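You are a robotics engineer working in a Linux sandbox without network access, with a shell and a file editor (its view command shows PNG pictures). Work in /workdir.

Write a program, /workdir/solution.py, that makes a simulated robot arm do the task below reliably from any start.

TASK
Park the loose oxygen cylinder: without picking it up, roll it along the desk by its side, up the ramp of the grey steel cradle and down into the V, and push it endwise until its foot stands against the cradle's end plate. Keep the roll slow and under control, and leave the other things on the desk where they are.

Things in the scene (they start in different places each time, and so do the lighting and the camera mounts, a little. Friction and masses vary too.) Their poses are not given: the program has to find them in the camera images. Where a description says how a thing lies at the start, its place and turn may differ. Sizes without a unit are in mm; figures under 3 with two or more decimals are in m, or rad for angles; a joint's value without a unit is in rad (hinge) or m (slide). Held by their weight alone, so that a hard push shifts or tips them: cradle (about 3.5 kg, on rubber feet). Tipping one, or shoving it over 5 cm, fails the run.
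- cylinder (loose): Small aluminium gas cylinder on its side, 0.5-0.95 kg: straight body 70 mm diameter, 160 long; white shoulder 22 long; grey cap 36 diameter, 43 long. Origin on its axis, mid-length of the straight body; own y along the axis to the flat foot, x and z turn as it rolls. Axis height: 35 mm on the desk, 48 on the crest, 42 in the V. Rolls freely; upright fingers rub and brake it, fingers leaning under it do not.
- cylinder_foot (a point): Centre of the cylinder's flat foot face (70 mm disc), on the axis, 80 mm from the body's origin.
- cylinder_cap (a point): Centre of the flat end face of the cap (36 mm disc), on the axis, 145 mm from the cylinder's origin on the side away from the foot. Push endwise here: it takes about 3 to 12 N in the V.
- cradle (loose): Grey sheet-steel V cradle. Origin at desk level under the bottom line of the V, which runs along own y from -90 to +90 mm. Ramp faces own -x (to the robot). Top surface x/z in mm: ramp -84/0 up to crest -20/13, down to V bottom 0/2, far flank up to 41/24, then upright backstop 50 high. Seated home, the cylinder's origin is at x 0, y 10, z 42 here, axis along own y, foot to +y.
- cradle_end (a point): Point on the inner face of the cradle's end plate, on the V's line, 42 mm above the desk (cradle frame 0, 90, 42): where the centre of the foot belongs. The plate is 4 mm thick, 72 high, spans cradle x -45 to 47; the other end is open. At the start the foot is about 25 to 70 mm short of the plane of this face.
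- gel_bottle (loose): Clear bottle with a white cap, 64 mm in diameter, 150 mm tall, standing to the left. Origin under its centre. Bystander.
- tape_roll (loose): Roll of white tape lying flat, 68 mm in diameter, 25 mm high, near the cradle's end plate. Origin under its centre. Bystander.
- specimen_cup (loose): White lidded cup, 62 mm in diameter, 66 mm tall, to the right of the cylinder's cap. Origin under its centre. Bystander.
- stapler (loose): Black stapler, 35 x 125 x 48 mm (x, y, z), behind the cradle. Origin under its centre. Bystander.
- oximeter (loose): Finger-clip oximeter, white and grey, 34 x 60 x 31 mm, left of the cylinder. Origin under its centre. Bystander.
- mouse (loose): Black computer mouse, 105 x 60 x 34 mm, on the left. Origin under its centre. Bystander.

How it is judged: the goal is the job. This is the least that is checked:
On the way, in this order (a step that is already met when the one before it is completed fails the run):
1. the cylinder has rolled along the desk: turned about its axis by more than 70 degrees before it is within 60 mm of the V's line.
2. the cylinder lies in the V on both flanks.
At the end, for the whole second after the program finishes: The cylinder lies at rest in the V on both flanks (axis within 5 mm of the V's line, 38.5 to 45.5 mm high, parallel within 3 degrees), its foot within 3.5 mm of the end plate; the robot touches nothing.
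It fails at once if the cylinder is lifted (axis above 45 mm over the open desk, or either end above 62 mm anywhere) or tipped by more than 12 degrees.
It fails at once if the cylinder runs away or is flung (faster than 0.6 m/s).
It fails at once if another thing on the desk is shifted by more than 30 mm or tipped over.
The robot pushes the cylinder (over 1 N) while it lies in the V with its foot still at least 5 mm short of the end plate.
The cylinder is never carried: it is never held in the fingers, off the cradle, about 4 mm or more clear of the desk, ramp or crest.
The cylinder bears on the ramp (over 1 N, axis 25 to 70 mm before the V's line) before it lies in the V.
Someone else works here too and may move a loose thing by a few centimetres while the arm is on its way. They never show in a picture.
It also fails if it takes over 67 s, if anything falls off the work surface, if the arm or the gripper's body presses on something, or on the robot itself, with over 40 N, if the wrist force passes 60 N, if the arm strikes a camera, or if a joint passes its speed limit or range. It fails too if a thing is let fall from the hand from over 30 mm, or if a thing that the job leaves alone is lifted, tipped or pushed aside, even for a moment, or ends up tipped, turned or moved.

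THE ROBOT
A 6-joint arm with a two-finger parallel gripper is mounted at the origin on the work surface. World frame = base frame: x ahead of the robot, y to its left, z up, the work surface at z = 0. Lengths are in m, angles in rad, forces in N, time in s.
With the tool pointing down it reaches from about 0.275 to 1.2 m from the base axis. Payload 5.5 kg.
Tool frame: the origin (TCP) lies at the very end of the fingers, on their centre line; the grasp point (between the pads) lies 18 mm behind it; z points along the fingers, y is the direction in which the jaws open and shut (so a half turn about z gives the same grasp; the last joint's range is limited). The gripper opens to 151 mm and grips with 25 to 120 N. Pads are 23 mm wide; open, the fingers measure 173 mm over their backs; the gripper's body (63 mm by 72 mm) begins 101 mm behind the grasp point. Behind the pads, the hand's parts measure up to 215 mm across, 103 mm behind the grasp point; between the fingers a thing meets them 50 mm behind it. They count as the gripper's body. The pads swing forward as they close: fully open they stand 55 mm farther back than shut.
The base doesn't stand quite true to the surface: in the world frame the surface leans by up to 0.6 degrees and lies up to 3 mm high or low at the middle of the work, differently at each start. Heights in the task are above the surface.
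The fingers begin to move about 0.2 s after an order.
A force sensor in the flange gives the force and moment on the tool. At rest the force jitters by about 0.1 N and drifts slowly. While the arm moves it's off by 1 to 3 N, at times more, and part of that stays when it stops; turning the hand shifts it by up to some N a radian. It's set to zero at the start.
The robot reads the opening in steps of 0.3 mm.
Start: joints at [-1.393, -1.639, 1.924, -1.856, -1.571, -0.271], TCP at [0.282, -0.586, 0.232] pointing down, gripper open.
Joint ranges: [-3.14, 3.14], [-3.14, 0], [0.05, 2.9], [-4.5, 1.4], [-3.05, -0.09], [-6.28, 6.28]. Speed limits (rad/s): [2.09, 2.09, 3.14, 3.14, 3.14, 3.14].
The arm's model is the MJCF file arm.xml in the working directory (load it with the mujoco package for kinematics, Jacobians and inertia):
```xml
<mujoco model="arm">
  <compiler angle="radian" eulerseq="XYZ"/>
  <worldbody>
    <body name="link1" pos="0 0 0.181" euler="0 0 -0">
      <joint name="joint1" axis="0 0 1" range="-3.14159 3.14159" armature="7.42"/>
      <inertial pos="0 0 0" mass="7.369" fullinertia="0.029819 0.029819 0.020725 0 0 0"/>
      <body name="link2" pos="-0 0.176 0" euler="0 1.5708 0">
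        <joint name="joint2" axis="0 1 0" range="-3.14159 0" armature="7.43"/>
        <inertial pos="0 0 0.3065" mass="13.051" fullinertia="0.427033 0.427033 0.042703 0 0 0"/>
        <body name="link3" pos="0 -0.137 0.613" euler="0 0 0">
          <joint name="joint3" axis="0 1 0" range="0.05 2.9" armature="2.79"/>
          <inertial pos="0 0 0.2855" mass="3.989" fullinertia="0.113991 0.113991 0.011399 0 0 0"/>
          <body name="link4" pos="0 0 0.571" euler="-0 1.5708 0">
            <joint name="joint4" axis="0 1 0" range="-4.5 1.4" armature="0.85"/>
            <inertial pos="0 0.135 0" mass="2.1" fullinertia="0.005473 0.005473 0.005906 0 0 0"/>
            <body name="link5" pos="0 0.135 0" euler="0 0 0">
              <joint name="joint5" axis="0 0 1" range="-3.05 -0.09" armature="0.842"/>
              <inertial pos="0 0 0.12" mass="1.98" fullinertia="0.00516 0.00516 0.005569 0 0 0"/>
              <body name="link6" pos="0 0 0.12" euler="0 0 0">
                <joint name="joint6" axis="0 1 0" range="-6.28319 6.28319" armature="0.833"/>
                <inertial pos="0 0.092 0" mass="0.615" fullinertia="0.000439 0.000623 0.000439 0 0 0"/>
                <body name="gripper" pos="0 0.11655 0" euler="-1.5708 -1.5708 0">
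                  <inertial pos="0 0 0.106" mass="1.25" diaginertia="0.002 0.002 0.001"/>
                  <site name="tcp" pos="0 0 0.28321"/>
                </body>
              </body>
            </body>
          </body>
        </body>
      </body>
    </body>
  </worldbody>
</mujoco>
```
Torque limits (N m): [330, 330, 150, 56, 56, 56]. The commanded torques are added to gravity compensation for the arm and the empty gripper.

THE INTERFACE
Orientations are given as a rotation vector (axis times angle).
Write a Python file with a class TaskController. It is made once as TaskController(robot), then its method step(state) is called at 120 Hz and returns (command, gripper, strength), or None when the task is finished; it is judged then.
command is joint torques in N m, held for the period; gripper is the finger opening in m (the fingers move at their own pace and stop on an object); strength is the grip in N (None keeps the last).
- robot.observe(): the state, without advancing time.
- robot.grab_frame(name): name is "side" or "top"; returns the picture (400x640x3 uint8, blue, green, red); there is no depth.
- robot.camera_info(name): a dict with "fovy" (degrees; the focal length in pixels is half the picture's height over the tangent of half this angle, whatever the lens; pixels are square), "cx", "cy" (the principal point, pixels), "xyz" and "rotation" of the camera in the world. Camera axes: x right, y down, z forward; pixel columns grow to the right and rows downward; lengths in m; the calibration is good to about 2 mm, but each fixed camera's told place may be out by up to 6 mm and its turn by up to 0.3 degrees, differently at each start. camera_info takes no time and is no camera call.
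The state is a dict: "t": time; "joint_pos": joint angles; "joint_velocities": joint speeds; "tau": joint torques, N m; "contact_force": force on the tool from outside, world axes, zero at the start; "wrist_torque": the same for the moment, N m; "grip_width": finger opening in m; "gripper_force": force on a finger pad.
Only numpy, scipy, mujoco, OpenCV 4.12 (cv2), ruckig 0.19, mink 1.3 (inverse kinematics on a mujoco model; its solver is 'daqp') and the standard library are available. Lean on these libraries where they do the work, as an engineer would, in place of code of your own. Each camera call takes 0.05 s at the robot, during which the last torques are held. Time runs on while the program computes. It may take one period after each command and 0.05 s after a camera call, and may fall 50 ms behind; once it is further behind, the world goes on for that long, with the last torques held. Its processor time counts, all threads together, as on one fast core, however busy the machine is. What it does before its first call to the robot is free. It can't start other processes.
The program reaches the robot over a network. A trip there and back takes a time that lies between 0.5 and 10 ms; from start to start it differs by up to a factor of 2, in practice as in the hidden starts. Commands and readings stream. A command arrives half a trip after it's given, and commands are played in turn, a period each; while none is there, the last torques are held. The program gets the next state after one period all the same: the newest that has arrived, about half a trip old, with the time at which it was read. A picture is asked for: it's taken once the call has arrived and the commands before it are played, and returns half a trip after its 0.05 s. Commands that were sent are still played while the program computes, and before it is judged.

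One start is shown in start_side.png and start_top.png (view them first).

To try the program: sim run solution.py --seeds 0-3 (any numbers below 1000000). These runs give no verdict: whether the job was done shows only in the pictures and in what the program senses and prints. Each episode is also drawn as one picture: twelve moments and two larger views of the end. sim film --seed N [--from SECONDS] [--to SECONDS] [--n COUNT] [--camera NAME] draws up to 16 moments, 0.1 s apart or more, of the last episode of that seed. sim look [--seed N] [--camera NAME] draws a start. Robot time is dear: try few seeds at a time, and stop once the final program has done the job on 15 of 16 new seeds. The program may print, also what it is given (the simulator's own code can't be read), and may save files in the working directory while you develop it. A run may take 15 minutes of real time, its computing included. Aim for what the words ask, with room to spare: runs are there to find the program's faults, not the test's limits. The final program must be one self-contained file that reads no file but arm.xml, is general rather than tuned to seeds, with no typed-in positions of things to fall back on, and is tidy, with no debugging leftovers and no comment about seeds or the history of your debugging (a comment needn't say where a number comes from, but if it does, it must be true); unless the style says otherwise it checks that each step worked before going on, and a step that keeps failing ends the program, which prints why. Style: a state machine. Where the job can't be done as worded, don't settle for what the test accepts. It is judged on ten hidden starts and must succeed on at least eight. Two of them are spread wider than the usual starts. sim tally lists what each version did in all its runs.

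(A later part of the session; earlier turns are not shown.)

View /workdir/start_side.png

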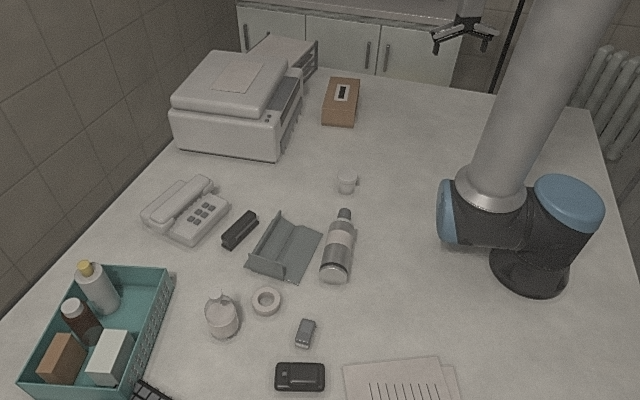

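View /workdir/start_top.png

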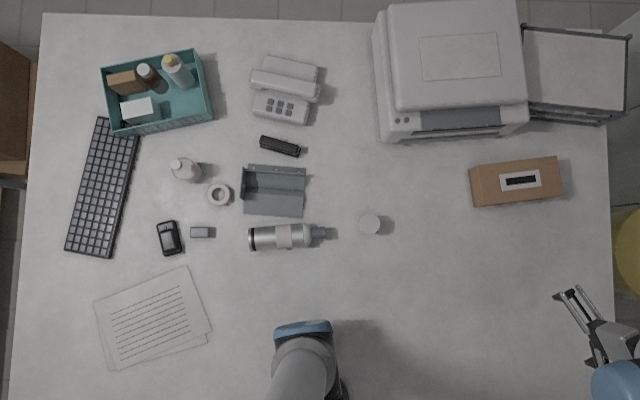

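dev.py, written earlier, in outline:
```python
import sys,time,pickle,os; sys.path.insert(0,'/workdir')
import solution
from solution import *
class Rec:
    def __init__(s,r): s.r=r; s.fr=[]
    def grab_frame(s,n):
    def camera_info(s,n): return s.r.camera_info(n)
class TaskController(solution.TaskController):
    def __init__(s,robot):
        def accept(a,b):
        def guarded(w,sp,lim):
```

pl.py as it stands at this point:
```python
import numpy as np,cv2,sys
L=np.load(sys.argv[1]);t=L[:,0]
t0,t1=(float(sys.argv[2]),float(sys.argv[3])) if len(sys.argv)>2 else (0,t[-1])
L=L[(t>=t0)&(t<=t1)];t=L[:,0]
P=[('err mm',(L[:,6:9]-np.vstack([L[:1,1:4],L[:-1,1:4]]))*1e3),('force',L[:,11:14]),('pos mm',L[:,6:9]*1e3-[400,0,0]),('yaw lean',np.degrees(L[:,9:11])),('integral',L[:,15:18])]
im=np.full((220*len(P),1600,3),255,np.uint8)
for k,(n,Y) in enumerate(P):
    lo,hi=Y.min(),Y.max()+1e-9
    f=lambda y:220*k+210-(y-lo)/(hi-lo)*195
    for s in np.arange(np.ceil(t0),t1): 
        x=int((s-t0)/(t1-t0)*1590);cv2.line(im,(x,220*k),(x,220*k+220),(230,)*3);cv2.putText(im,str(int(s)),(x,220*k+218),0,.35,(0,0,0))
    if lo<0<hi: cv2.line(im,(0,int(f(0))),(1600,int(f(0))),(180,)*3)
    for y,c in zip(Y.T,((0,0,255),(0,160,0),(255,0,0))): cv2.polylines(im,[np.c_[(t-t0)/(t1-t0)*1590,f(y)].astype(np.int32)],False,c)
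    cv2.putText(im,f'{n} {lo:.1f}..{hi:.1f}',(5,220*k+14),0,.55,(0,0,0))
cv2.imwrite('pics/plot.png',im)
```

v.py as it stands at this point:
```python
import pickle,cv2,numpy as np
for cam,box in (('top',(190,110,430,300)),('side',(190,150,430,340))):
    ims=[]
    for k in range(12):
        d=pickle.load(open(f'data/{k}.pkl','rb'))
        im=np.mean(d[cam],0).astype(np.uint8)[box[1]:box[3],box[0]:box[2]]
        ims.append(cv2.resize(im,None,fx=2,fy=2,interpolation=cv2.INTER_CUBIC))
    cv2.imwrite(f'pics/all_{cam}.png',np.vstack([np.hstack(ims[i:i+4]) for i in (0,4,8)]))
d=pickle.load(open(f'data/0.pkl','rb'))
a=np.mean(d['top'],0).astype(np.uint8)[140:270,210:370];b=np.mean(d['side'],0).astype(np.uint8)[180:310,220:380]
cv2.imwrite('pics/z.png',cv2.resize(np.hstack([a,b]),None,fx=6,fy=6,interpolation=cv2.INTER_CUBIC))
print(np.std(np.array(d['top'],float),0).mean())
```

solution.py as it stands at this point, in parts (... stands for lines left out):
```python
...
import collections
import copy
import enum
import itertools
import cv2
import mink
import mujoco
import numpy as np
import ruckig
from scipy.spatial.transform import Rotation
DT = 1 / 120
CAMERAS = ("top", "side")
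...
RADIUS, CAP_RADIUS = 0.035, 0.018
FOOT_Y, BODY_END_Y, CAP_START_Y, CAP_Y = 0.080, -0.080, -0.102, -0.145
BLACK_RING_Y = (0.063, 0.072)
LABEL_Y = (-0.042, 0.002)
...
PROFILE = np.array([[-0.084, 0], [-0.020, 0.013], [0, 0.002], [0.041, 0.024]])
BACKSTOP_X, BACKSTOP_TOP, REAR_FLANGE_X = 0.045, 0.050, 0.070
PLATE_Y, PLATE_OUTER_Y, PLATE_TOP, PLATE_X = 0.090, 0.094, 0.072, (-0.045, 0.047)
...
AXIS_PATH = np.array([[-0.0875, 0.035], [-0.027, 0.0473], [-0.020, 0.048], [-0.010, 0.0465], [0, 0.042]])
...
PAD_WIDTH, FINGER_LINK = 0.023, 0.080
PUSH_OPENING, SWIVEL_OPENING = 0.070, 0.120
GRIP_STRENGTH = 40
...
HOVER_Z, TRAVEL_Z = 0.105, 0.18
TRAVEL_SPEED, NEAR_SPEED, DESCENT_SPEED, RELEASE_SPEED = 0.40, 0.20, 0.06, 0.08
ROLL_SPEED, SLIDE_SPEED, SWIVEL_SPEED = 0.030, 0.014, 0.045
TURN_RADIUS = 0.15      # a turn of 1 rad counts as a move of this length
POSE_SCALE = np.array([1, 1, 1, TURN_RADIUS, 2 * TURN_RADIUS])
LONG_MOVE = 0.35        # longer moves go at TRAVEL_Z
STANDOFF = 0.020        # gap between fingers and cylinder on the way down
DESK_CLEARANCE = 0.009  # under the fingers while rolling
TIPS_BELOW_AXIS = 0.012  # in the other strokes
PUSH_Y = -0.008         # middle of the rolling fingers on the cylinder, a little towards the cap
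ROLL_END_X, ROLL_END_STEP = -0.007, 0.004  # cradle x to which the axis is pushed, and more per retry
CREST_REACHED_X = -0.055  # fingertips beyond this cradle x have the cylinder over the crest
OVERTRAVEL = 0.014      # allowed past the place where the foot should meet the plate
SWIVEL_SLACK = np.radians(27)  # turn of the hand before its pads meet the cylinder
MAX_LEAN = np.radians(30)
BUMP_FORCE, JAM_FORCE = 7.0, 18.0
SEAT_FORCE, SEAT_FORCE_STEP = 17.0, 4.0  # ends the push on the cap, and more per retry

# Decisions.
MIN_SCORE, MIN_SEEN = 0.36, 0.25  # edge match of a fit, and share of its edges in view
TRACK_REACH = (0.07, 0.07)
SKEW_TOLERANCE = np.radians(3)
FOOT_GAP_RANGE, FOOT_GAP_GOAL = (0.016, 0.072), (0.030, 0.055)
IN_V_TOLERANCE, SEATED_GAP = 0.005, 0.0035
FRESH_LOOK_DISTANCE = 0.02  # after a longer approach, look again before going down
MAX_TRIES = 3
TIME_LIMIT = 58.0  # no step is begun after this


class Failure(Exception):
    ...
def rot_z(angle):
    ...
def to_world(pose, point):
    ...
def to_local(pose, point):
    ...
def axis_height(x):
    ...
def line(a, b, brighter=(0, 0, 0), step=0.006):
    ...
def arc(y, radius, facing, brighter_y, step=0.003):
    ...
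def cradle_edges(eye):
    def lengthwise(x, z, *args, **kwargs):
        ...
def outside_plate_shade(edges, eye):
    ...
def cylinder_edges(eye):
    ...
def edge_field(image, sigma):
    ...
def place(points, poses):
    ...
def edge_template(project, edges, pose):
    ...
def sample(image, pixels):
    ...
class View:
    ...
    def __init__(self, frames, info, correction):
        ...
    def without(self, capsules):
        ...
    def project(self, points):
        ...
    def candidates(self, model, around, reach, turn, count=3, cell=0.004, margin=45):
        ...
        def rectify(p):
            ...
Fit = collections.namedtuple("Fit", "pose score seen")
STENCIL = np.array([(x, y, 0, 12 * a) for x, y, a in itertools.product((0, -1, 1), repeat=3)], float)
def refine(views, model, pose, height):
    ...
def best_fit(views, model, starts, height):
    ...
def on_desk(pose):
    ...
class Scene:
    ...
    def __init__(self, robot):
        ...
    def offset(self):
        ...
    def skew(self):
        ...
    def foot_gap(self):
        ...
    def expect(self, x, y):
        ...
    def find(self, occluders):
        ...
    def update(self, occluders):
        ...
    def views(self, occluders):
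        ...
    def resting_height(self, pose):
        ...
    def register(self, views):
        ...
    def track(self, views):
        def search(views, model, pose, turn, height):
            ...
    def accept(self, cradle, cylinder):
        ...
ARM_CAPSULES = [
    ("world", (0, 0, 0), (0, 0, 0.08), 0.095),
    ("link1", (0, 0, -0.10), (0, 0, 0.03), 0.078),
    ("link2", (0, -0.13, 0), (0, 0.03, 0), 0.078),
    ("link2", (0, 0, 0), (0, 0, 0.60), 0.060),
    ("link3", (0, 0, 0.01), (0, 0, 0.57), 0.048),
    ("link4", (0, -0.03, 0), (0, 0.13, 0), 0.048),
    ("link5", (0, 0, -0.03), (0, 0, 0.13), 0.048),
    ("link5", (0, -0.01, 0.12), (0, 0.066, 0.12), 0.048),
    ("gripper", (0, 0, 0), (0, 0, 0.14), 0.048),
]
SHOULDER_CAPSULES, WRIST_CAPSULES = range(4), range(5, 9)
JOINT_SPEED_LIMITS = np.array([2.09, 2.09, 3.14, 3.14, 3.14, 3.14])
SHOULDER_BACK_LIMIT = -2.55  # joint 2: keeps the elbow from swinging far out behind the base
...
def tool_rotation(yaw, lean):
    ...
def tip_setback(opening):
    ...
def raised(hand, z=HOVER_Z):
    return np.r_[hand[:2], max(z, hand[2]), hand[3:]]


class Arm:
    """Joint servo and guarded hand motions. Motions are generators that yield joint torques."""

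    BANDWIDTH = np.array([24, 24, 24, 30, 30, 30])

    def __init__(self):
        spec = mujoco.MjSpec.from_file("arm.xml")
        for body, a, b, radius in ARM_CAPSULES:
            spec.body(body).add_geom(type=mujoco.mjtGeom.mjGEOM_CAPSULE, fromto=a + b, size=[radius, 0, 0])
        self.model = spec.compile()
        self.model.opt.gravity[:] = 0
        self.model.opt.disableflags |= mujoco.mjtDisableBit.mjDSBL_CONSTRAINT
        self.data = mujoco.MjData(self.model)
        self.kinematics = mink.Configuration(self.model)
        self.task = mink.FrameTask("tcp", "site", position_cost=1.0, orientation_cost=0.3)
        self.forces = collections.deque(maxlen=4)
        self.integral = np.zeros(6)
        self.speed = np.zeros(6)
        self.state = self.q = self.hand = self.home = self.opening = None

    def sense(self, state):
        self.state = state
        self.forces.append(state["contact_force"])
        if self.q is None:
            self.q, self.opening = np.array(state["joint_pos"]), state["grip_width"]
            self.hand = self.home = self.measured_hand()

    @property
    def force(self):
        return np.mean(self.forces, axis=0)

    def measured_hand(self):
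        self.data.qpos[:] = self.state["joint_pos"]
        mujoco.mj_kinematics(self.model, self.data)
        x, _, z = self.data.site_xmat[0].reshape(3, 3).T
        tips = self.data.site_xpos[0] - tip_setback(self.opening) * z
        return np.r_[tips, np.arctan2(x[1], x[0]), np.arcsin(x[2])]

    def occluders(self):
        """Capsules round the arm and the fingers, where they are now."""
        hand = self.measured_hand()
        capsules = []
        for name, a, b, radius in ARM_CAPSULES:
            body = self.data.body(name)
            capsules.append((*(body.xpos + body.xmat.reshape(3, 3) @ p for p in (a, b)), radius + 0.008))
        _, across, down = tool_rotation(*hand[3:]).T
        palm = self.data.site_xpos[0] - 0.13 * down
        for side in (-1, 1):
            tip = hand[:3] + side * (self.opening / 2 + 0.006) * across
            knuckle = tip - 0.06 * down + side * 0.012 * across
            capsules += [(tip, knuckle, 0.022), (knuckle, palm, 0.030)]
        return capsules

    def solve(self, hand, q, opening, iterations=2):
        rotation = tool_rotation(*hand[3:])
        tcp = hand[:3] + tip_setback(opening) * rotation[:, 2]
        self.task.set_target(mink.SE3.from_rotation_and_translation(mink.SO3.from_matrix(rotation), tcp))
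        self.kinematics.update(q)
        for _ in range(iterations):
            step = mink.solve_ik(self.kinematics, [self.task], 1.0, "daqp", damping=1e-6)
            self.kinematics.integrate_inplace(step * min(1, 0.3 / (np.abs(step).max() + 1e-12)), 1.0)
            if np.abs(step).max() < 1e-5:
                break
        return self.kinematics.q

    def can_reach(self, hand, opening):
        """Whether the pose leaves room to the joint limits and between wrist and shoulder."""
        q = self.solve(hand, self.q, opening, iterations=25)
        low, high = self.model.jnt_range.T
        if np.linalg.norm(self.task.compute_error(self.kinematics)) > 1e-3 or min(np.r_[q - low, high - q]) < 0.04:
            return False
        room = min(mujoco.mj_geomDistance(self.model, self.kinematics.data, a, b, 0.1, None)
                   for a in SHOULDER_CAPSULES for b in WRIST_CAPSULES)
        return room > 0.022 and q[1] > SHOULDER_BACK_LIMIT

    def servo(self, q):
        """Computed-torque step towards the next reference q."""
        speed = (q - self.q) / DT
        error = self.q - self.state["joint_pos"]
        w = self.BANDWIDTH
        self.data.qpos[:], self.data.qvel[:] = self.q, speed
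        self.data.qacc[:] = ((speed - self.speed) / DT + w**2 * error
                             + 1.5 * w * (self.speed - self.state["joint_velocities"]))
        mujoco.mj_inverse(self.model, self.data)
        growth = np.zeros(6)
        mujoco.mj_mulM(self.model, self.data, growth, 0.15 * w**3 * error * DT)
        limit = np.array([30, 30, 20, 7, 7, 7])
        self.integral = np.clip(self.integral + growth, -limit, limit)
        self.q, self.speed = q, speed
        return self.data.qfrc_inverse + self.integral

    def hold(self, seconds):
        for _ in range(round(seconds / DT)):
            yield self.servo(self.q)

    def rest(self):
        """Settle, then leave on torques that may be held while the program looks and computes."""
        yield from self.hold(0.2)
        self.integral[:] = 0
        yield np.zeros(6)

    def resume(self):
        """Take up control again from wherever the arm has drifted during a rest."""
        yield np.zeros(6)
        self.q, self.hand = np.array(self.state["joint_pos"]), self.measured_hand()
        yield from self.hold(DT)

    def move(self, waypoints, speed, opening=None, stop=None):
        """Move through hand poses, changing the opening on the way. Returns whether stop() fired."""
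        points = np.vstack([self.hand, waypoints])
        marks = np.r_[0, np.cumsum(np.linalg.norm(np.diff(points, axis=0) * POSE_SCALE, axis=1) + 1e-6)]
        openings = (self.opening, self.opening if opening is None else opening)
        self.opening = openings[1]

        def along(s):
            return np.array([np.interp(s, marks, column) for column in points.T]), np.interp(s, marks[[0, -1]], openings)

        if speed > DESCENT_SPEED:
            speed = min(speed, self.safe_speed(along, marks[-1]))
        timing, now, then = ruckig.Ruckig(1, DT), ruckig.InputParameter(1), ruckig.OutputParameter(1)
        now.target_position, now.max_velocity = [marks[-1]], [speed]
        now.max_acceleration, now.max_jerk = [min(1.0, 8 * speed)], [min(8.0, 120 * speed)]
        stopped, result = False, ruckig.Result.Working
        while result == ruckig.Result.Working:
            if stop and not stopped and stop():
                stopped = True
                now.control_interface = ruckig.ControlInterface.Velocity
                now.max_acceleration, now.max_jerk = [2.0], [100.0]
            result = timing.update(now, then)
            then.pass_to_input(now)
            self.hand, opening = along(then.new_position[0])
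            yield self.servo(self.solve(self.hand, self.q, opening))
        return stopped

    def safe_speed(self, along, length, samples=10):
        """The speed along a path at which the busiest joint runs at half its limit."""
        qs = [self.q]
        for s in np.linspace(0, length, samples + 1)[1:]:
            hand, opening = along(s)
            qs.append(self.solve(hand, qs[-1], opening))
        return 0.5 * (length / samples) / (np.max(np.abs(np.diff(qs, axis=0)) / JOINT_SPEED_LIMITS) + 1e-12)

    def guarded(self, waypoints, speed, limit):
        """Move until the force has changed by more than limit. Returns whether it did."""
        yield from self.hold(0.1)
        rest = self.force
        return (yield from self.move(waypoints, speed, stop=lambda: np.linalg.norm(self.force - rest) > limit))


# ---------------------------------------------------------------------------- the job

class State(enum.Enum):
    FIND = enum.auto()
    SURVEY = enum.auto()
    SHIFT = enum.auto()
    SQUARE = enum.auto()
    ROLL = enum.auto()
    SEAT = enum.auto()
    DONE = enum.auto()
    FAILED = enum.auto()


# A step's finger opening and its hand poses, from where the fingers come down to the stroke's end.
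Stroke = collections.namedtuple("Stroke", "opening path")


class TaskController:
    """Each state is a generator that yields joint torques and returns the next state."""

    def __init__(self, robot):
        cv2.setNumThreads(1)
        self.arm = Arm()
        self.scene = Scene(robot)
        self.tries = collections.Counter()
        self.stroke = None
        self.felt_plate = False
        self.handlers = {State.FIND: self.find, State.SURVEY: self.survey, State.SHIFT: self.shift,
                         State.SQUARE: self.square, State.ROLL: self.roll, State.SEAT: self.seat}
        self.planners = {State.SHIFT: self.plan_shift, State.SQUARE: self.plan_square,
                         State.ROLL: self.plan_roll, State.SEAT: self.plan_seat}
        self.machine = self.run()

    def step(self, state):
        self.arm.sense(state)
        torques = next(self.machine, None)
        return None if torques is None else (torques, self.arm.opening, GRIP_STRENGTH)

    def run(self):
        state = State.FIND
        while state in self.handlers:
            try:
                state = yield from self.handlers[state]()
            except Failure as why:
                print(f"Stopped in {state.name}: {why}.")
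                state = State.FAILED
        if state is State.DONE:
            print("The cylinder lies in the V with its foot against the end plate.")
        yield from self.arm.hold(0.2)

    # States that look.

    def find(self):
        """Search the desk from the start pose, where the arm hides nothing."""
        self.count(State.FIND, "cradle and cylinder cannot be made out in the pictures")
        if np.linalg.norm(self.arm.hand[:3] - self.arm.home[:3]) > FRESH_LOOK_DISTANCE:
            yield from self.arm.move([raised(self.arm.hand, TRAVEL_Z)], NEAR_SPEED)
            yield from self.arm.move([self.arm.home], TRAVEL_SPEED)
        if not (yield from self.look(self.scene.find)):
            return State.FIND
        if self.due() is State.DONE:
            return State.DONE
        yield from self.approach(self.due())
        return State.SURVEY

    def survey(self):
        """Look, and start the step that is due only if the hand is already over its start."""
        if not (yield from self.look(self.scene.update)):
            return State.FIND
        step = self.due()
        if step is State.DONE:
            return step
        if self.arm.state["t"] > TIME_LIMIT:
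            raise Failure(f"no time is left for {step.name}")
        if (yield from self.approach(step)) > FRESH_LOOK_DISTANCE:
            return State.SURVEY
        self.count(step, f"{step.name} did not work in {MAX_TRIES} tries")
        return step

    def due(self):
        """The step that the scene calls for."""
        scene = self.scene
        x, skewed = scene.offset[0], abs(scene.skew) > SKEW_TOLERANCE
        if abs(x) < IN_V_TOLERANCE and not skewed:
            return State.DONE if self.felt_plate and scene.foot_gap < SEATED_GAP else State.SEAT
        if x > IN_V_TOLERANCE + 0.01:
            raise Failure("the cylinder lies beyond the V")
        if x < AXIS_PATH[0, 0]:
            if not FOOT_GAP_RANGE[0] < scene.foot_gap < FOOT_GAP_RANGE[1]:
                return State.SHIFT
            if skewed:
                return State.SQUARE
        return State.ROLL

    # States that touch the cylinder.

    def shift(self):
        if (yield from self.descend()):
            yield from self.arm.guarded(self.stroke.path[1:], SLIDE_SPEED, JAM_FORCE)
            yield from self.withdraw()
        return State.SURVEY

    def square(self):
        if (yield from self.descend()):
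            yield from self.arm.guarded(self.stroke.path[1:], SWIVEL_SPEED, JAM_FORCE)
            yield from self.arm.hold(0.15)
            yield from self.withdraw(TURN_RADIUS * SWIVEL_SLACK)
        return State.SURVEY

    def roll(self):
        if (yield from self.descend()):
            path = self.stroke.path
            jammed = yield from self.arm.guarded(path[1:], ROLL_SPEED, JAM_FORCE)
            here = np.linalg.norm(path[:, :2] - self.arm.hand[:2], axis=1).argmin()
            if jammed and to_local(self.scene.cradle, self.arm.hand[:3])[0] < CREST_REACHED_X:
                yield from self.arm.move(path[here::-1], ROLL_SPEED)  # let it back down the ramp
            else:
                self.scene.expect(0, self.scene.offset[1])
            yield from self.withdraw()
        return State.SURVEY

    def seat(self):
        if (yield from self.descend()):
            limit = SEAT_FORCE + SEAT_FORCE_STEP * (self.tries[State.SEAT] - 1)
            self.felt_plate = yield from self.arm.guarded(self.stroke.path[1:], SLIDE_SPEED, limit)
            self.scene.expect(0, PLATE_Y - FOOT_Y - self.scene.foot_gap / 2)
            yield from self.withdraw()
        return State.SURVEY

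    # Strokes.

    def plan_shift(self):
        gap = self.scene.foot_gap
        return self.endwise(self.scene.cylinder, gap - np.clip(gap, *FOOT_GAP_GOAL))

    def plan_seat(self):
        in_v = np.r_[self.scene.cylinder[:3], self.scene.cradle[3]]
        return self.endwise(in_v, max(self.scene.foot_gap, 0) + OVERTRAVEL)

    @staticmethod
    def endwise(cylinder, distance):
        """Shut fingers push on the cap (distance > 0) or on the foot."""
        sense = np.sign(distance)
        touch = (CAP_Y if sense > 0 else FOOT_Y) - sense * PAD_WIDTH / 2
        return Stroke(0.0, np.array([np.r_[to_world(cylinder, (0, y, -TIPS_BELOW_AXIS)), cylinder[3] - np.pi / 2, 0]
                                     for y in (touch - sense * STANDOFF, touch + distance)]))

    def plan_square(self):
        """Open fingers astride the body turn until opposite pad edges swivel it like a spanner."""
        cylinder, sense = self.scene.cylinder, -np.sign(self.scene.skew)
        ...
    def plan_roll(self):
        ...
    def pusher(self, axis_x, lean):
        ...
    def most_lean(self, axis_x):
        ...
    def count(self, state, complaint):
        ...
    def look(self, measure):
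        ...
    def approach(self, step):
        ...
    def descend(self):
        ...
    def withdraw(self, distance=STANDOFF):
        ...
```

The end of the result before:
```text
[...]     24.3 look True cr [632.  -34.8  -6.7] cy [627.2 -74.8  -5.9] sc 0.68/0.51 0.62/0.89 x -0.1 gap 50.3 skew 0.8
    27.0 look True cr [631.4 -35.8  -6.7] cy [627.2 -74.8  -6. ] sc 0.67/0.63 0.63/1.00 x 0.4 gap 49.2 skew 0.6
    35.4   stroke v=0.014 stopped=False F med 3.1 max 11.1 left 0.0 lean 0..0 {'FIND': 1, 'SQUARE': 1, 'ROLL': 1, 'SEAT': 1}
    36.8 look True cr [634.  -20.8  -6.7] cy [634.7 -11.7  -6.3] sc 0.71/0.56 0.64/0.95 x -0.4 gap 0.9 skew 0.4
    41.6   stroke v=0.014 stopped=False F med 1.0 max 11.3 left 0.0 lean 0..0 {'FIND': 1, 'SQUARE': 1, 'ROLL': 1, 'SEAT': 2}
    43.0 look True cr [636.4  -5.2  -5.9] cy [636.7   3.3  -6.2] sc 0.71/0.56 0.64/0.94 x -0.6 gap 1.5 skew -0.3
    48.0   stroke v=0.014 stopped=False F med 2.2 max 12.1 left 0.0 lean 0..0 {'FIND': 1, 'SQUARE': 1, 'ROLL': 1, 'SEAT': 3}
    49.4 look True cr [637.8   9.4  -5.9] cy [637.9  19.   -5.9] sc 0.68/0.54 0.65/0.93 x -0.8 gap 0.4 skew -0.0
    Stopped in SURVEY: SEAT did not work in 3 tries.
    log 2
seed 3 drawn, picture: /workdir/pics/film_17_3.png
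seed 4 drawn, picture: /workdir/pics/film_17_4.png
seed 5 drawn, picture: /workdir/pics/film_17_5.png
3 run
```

```bash
cd /workdir; cat > pf.py <<'E'
import numpy as np,cv2,sys
ks=sys.argv[1:]
im=np.full((200*len(ks),1600,3),255,np.uint8)
for k,n in enumerate(ks):
    L=np.load(f'logs/{n}.npy')
    m=(L[:,14]<.003)&(L[:,3]<.035)&(L[:,3]>.027)
    i=np.where(m)[0]; br=np.where(np.diff(i)>20)[0]; i=i[:br[0]] if len(br) else i
    S=L[i[0]:i[-1]]; yaw=S[20,4]; d=-np.array([np.cos(yaw),np.sin(yaw),0])
    F=S[:,11:14]-S[20:30,11:14].mean(0)
    t=S[:,0]-S[0,0]
    f=lambda y:200*k+160-y*10
    for y in (0,5,10,15): cv2.line(im,(0,f(y)),(1600,f(y)),(210,)*3)
    for s in range(10): cv2.line(im,(s*170,200*k),(s*170,200*k+200),(230,)*3)
    for y,c in ((F[:,2],(255,180,180)),(F@np.cross(d,[0,0,1]),(150,220,150)),(-F@d,(0,0,255))): cv2.polylines(im,[np.c_[t*170,f(y)].astype(np.int32)],False,c)
    cv2.putText(im,n,(5,200*k+25),0,.6,(0,0,0))
cv2.imwrite('pics/plot.png',im)
E
python pf.py 1 2 3
```

View /workdir/pics/plot.png

View /workdir/pics/film_17_4.png

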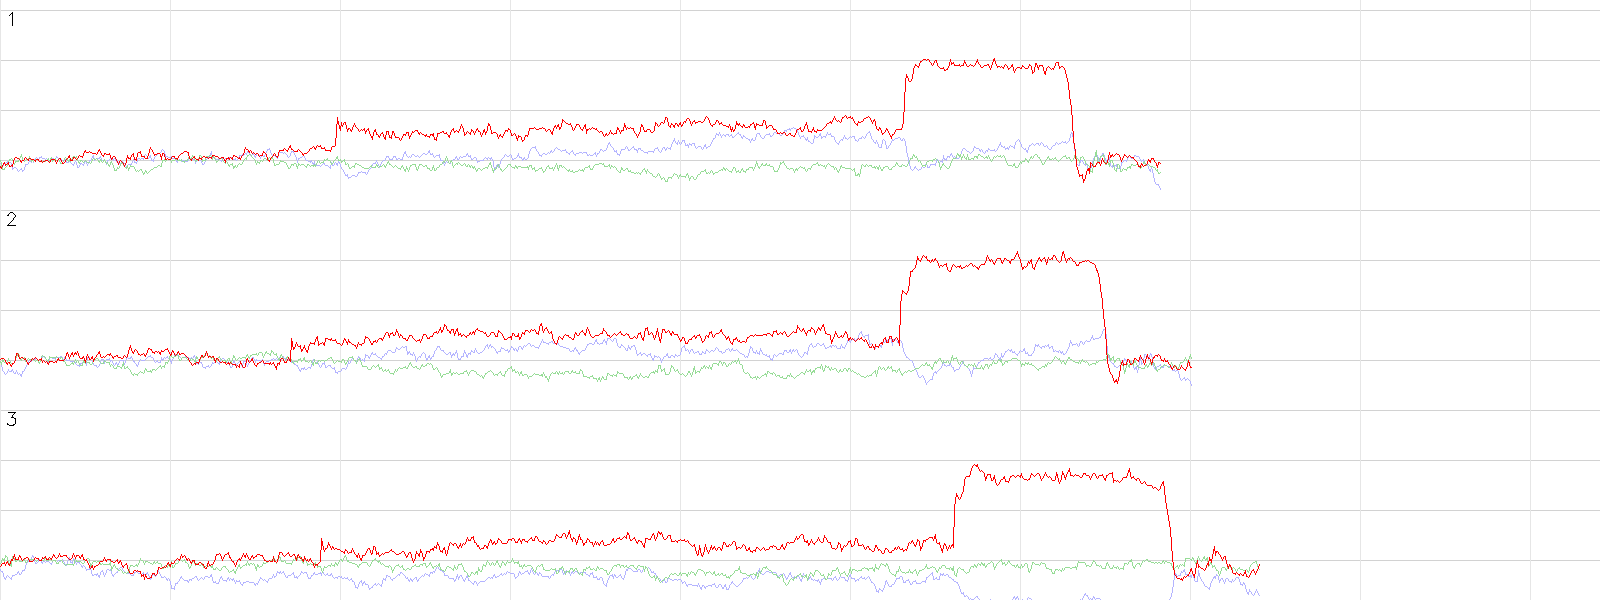

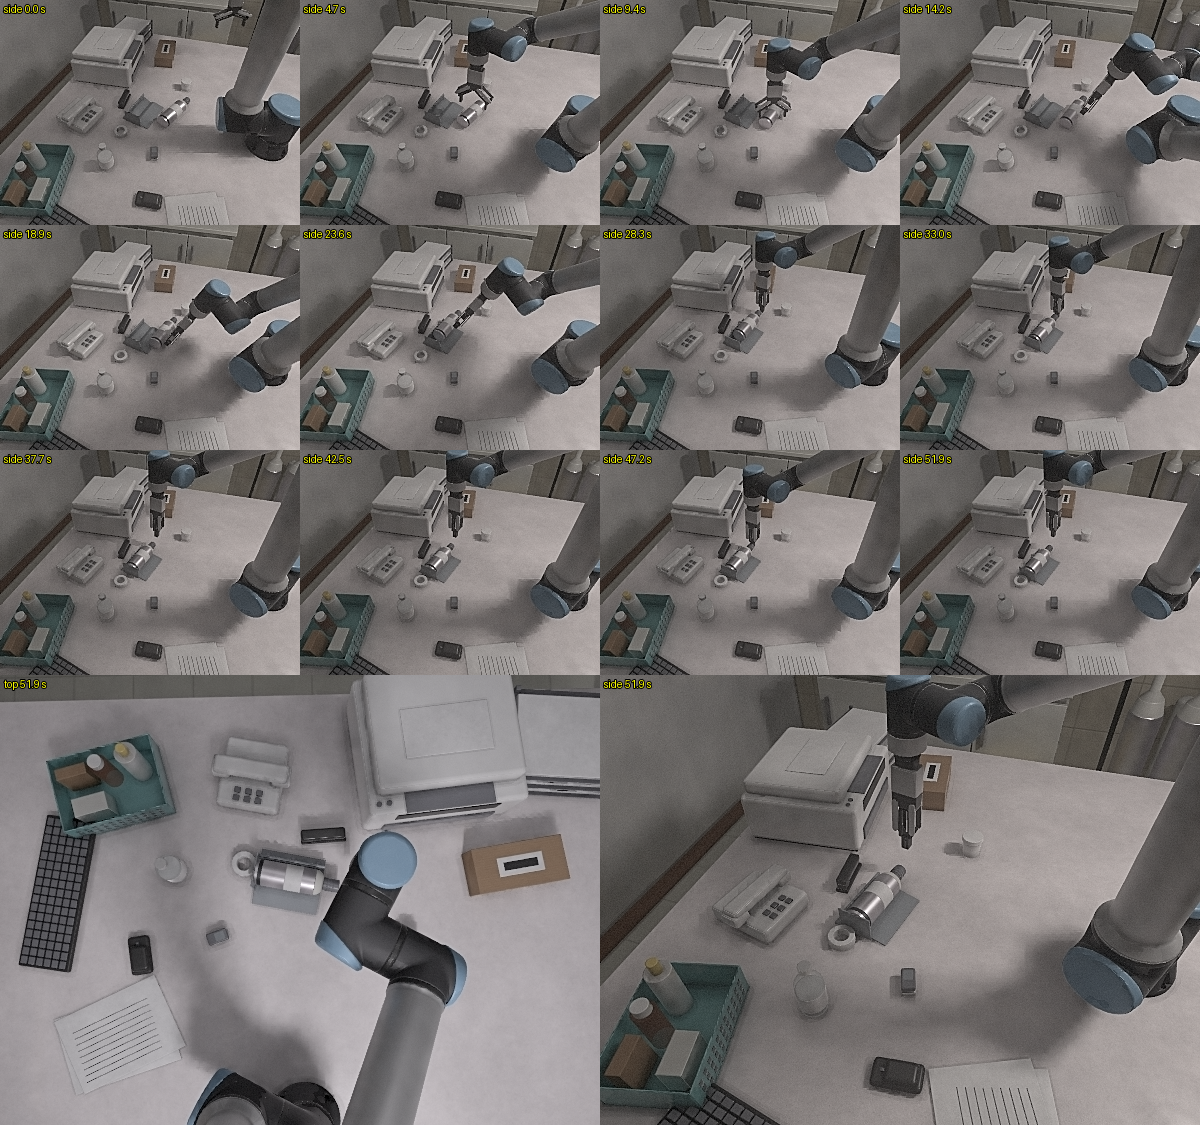

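```bash
cd /workdir; python - <<'E'
s=open('solution.py').read()
def rep(a,b):
    global s
    assert s.count(a)==1,a
    s=s.replace(a,b)
def between(a,b,new):
    global s
    i=s.index(a);j=s.index(b,i)
    s=s[:i]+new+s[j:]
between("    def seat(self):","    # Strokes.",'''    def seat(self):
        """Push until the force steps up at the plate; the cradle slides if the push goes on."""
        if not (yield from self.descend()):
            return State.SURVEY
        arm, gap = self.arm, self.scene.foot_gap
        end = self.stroke.path[-1]
        ahead = rot_z(self.scene.cradle[3])[:, 1]
        yield from arm.hold(0.1)
        rest = arm.force
        pushes = collections.deque([0.0], maxlen=40)

        def at_plate():
            pushes.append((rest - arm.force) @ ahead)
            close = (end - arm.hand)[:3] @ ahead < 2 * SEAT_MARGIN
            return pushes[-1] > JAM_FORCE or (close and pushes[-1] > np.median(pushes) + PLATE_FORCE_STEP)

        self.felt_plate = yield from arm.move([end], SLIDE_SPEED, stop=at_plate)
        if self.felt_plate and 0 < gap < SEAT_MARGIN:  # from so close, the step may have been the cap's
            yield from arm.guarded([arm.hand + np.r_[gap * ahead, 0, 0]], SLIDE_SPEED, JAM_FORCE)
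        self.scene.expect(0, PLATE_Y - FOOT_Y)
        yield from self.withdraw()
        return State.SURVEY

''')
rep("+ OVERTRAVEL)","+ SEAT_MARGIN)")
rep("OVERTRAVEL = 0.014      # allowed past the place where the foot should meet the plate","SEAT_MARGIN = 0.012     # the plate is felt for this far either side of where it was seen")
rep("BUMP_FORCE, JAM_FORCE = 7.0, 18.0\nSEAT_FORCE, SEAT_FORCE_STEP = 17.0, 4.0  # ends the push on the cap, and more per retry","BUMP_FORCE, JAM_FORCE, PLATE_FORCE_STEP = 7.0, 18.0, 3.0")
rep("IN_V_TOLERANCE, SEATED_GAP = 0.005, 0.0035","IN_V_TOLERANCE = 0.006\nSEATED_GAP, SEATED_GAP_IF_FELT = 0.002, 0.006  # as seen; the cameras err by a few mm")
rep("            return State.DONE if self.felt_plate and scene.foot_gap < SEATED_GAP else State.SEAT","            seated = scene.foot_gap < (SEATED_GAP_IF_FELT if self.felt_plate else SEATED_GAP)\n            return State.DONE if seated else State.SEAT")
rep("(0.016, 0.072)","(0.020, 0.072)")
open('solution.py','w').write(s)
E
cat > dev2.py <<'E'
import sys; sys.path.insert(0,'/workdir')
import dev,pickle
from solution import *
class TaskController(dev.TaskController):
    n=0
    def step(s,st):
        u=super().step(st)
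        if s.tries[State.ROLL] and not s.tries[State.SEAT] and s.arm.hand[2]<.03:
            if s.n==0: s.mid=[]
            if s.n%40==0: s.mid.append((s.rec.r.grab_frame('top'),s.scene.cradle.copy(),s.scene.cylinder.copy(),s.arm.hand.copy(),st['contact_force']))
            s.n+=1
        if u is None: pickle.dump((s.mid,s.rec.camera_info('top')),open(f'/workdir/mid_{int(s.mid[0][1][0]*1000)}.pkl','wb'))
        return u
E
sim run dev2.py --seeds 5-6; ls mid*; cat > um.py <<'E'
import pickle,glob
from solution import *
rows=[]
for f in sorted(glob.glob('mid_*.pkl')):
    mid,info=pickle.load(open(f,'rb')); row=[]; pose=mid[0][2]
    for im,cr,_,hand,F in mid[:24]:
        v=View([im],info,0); h=lambda p: axis_height(to_local(cr,p[:3])[0])
        pose=best_fit([v],cylinder_edges,v.candidates(cylinder_edges,pose,(.04,.03),0),h).pose
        a,y=np.meshgrid(np.radians(np.linspace(170,10,160)),np.linspace(.02,-.06,70),indexing='ij')
        P=np.stack([RADIUS*np.cos(a),y,RADIUS*np.sin(a)],-1)@rot_z(pose[3]).T+pose[:3]
        t=cv2.convertScaleAbs(sample(im,v.project(P)),alpha=1.4)
        t=np.vstack([t,np.full((40,70,3),255,np.uint8)]);cv2.putText(t,'%.0f'%(to_local(cr,pose[:3])[0]*1e3),(5,185),0,.6,(0,0,0))
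        row.append(t)
    row+=[row[0]*0]*(24-len(row)); rows.append(np.hstack(row))
cv2.imwrite('pics/z.png',np.vstack(rows))
E
python um.py
```

View /workdir/pics/z.png

```text
seed 5: ran (38.88 s, 1.85 s of it while the program computed)
  peaks (forces smoothed over 0.04 s; joint_speed as a share of its limit): {'wrist_N': 5.77, 'joint_speed': 0.48}
  printed:
    0.2 look True cr [632.6 -35.6  -6.5] cy [454.6 -54.9 -22.1] sc 0.64/1.00 0.64/1.00 x -174.6 gap 52.2 skew -15.6
    3.9 look True cr [632.6 -35.6  -6.2] cy [454.6 -54.9 -21.9] sc 0.63/0.96 0.71/0.62 x -174.8 gap 51.4 skew -15.7
    8.9   stroke v=0.045 stopped=False F med 1.8 max 3.8 left 0.0 lean 0..0 {'FIND': 1, 'SQUARE': 1}
    11.1 look True cr [633.  -35.2  -6.2] cy [453.6 -54.3  -6.6] sc 0.63/0.94 0.70/0.62 x -176.2 gap 48.4 skew -0.4
    13.6 look True cr [632.6 -35.6  -6.5] cy [453.2 -54.3  -6.6] sc 0.64/1.00 0.64/0.95 x -176.1 gap 48.9 skew -0.1
    16.1   stroke v=0.06 stopped=False F med 1.2 max 5.1 left 0.0 lean 20..20 {'FIND': 1, 'SQUARE': 1, 'ROLL': 1}
    24.1   stroke v=0.03 stopped=False F med 2.5 max 6.1 left 0.0 lean 20..30 {'FIND': 1, 'SQUARE': 1, 'ROLL': 1}
    25.6 look True cr [632.  -34.6  -6.7] cy [627.2 -74.8  -5.9] sc 0.67/0.51 0.62/0.89 x -0.1 gap 50.5 skew 0.8
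    28.3 look True cr [631.  -35.6  -6.4] cy [627.2 -74.8  -6. ] sc 0.67/0.63 0.63/1.00 x 0.6 gap 49.4 skew 0.4
    36.9 look True cr [632.8 -33.8  -6. ] cy [632.5 -26.1  -6.1] sc 0.72/0.56 0.63/0.97 x -1.1 gap 2.3 skew -0.1
    The cylinder lies in the V with its foot against the end plate.
    log 4
seed 6: ran (36.63 s, 1.91 s of it while the program computed)
  peaks (forces smoothed over 0.04 s; joint_speed as a share of its limit): {'wrist_N': 6.08, 'joint_speed': 0.47}
  printed:
    0.2 look True cr [623.8  80.   -3.6] cy [475.7  58.8  -9.5] sc 0.59/1.00 0.56/1.00 x -146.4 gap 40.9 skew -6.0
    4.2 look True cr [624.4  80.   -3.9] cy [476.1  58.8  -9.6] sc 0.56/0.90 0.52/0.52 x -146.5 gap 41.5 skew -5.7
    8.6   stroke v=0.045 stopped=False F med 1.3 max 3.4 left 0.0 lean 0..0 {'FIND': 1, 'SQUARE': 1}
    10.8 look True cr [624.4  80.   -3.7] cy [476.7  58.8  -4.2] sc 0.58/0.89 0.57/0.53 x -146.0 gap 40.7 skew -0.5
    13.2 look True cr [624.   80.   -3.7] cy [476.7  58.8  -4.2] sc 0.60/1.00 0.55/0.95 x -145.6 gap 40.7 skew -0.5
    22.4   stroke v=0.03 stopped=False F med 2.3 max 6.6 left 0.0 lean 22..30 {'FIND': 1, 'SQUARE': 1, 'ROLL': 1}
    23.9 look True cr [623.6  81.4  -3.7] cy [622.4  49.   -3.7] sc 0.59/0.47 0.62/0.94 x 0.9 gap 42.4 skew -0.0
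    26.5 look True cr [622.8  80.4  -4. ] cy [622.4  49.   -3.5] sc 0.61/0.62 0.60/0.92 x 1.8 gap 41.4 skew 0.5
    34.7 look True cr [623.8  81.8  -3.6] cy [624.9  89.   -3.7] sc 0.62/0.52 0.61/0.90 x 0.6 gap 2.8 skew -0.2
    The cylinder lies in the V with its foot against the end plate.
    log 5
seed 5 drawn, picture: /workdir/pics/film_19_5.png
seed 6 drawn, picture: /workdir/pics/film_19_6.png
2 run
mid_624.pkl
mid_632.pkl
```

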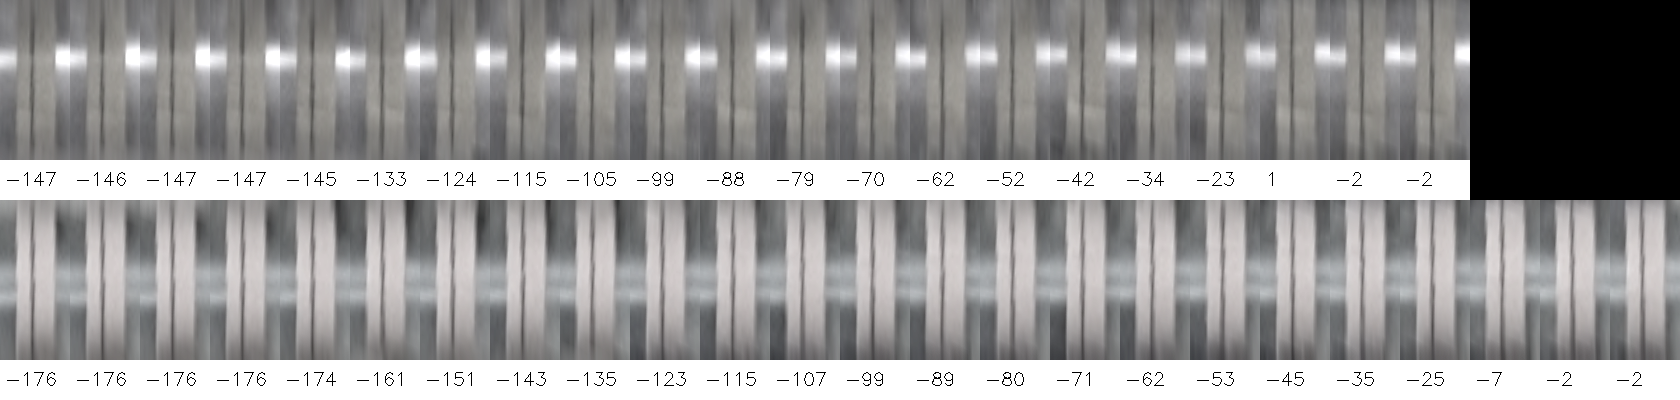

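```bash
cd /workdir; cat > pr.py <<'E'
import numpy as np,cv2,sys
ks=sys.argv[1:]
im=np.full((200*len(ks),1600,3),255,np.uint8)
for k,n in enumerate(ks):
    L=np.load(f'logs/{n}.npy')
    i=np.where((L[:,5]>.1)&(L[:,3]<.026))[0]
    S=L[i[0]:i[-1]]; yaw=S[20,4]; d=np.array([np.cos(yaw),np.sin(yaw),0])
    F=S[:,11:14]-S[60:100,11:14].mean(0); I=S[:,15:18]-S[100:120,15:18].mean(0)
    t=S[:,0]-S[0,0]
    f=lambda y:200*k+140-y*15
    for y in (-2,0,2,4,6,8): cv2.line(im,(0,f(y)),(1600,f(y)),(210,)*3 if y else (120,)*3)
    for y,c in ((-F[:,2],(255,120,120)),(-F@d,(0,0,255)),(-I[:,2]*1.6,(0,0,0)),(I[:,1],(0,160,0))): cv2.polylines(im,[np.c_[t*170,f(y)].astype(np.int32)],False,c)
    cv2.putText(im,n,(5,200*k+25),0,.6,(0,0,0))
cv2.imwrite('pics/plot.png',im)
E
python pr.py 1 2 3
cat > t2.py <<'E'
import sys; sys.path.insert(0,'/workdir')
from solution import *
np.set_printoptions(precision=2,suppress=True,linewidth=200)
class TaskController:
    def __init__(s,robot): s.arm=Arm(); s.g=s.run()
    def run(s):
        a=s.arm
        h=a.hand.copy();h[:3]=(.33,-.45,.015);h[4]=.2
        yield from a.move([raised(h)],.3,opening=.07)
        yield from a.move([h],.1)
        yield from a.hold(.3); f0=a.force
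        yield from a.guarded([h-(0,0,.02,0,0)],.008,2)
        print('z',a.hand[2]*1e3)
        h=a.hand.copy()
        for sg in (1,-1):
            F=[]
            for k in range(130):
                f=a.force-f0; F.append(f)
                h[2]+=np.clip((f[2]-8)*4e-6,-5e-5,5e-5); h[:2]+=sg*.02*DT*min(1,k/10,(130-k)/10)*np.array([np.cos(h[3]),np.sin(h[3])])
                yield a.servo(a.solve(h,a.q,.07))
            F=np.mean(F[50:115],0); print(F,np.hypot(*F[:2])/F[2])
    def step(s,st):
        s.arm.sense(st); u=next(s.g,None)
        return None if u is None else (u,s.arm.opening,40)
E
sim run t2.py --seeds 3-4
```

View /workdir/pics/plot.png

```text
seed 3: ran (8.72 s)
  peaks (forces smoothed over 0.04 s; joint_speed as a share of its limit): {'wrist_N': 33.1, 'joint_speed': 0.22}
  printed:
    z -4.037268978497686
    [-4.28  8.63  9.02] 1.0687093447025893
    [ 4.01 -7.98  8.57] 1.0424872390476794
seed 4: ran (6.88 s)
  peaks (forces smoothed over 0.04 s; joint_speed as a share of its limit): {'wrist_N': 19.36, 'joint_speed': 0.22}
  printed:
    z 10.628664391500429
    [-0.17  1.57  1.46] 1.083701977540232
    [ 4.93 -8.74  8.44] 1.189051819226333
seed 3 drawn, picture: /workdir/pics/film_21_3.png
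seed 4 drawn, picture: /workdir/pics/film_21_4.png
2 run
```

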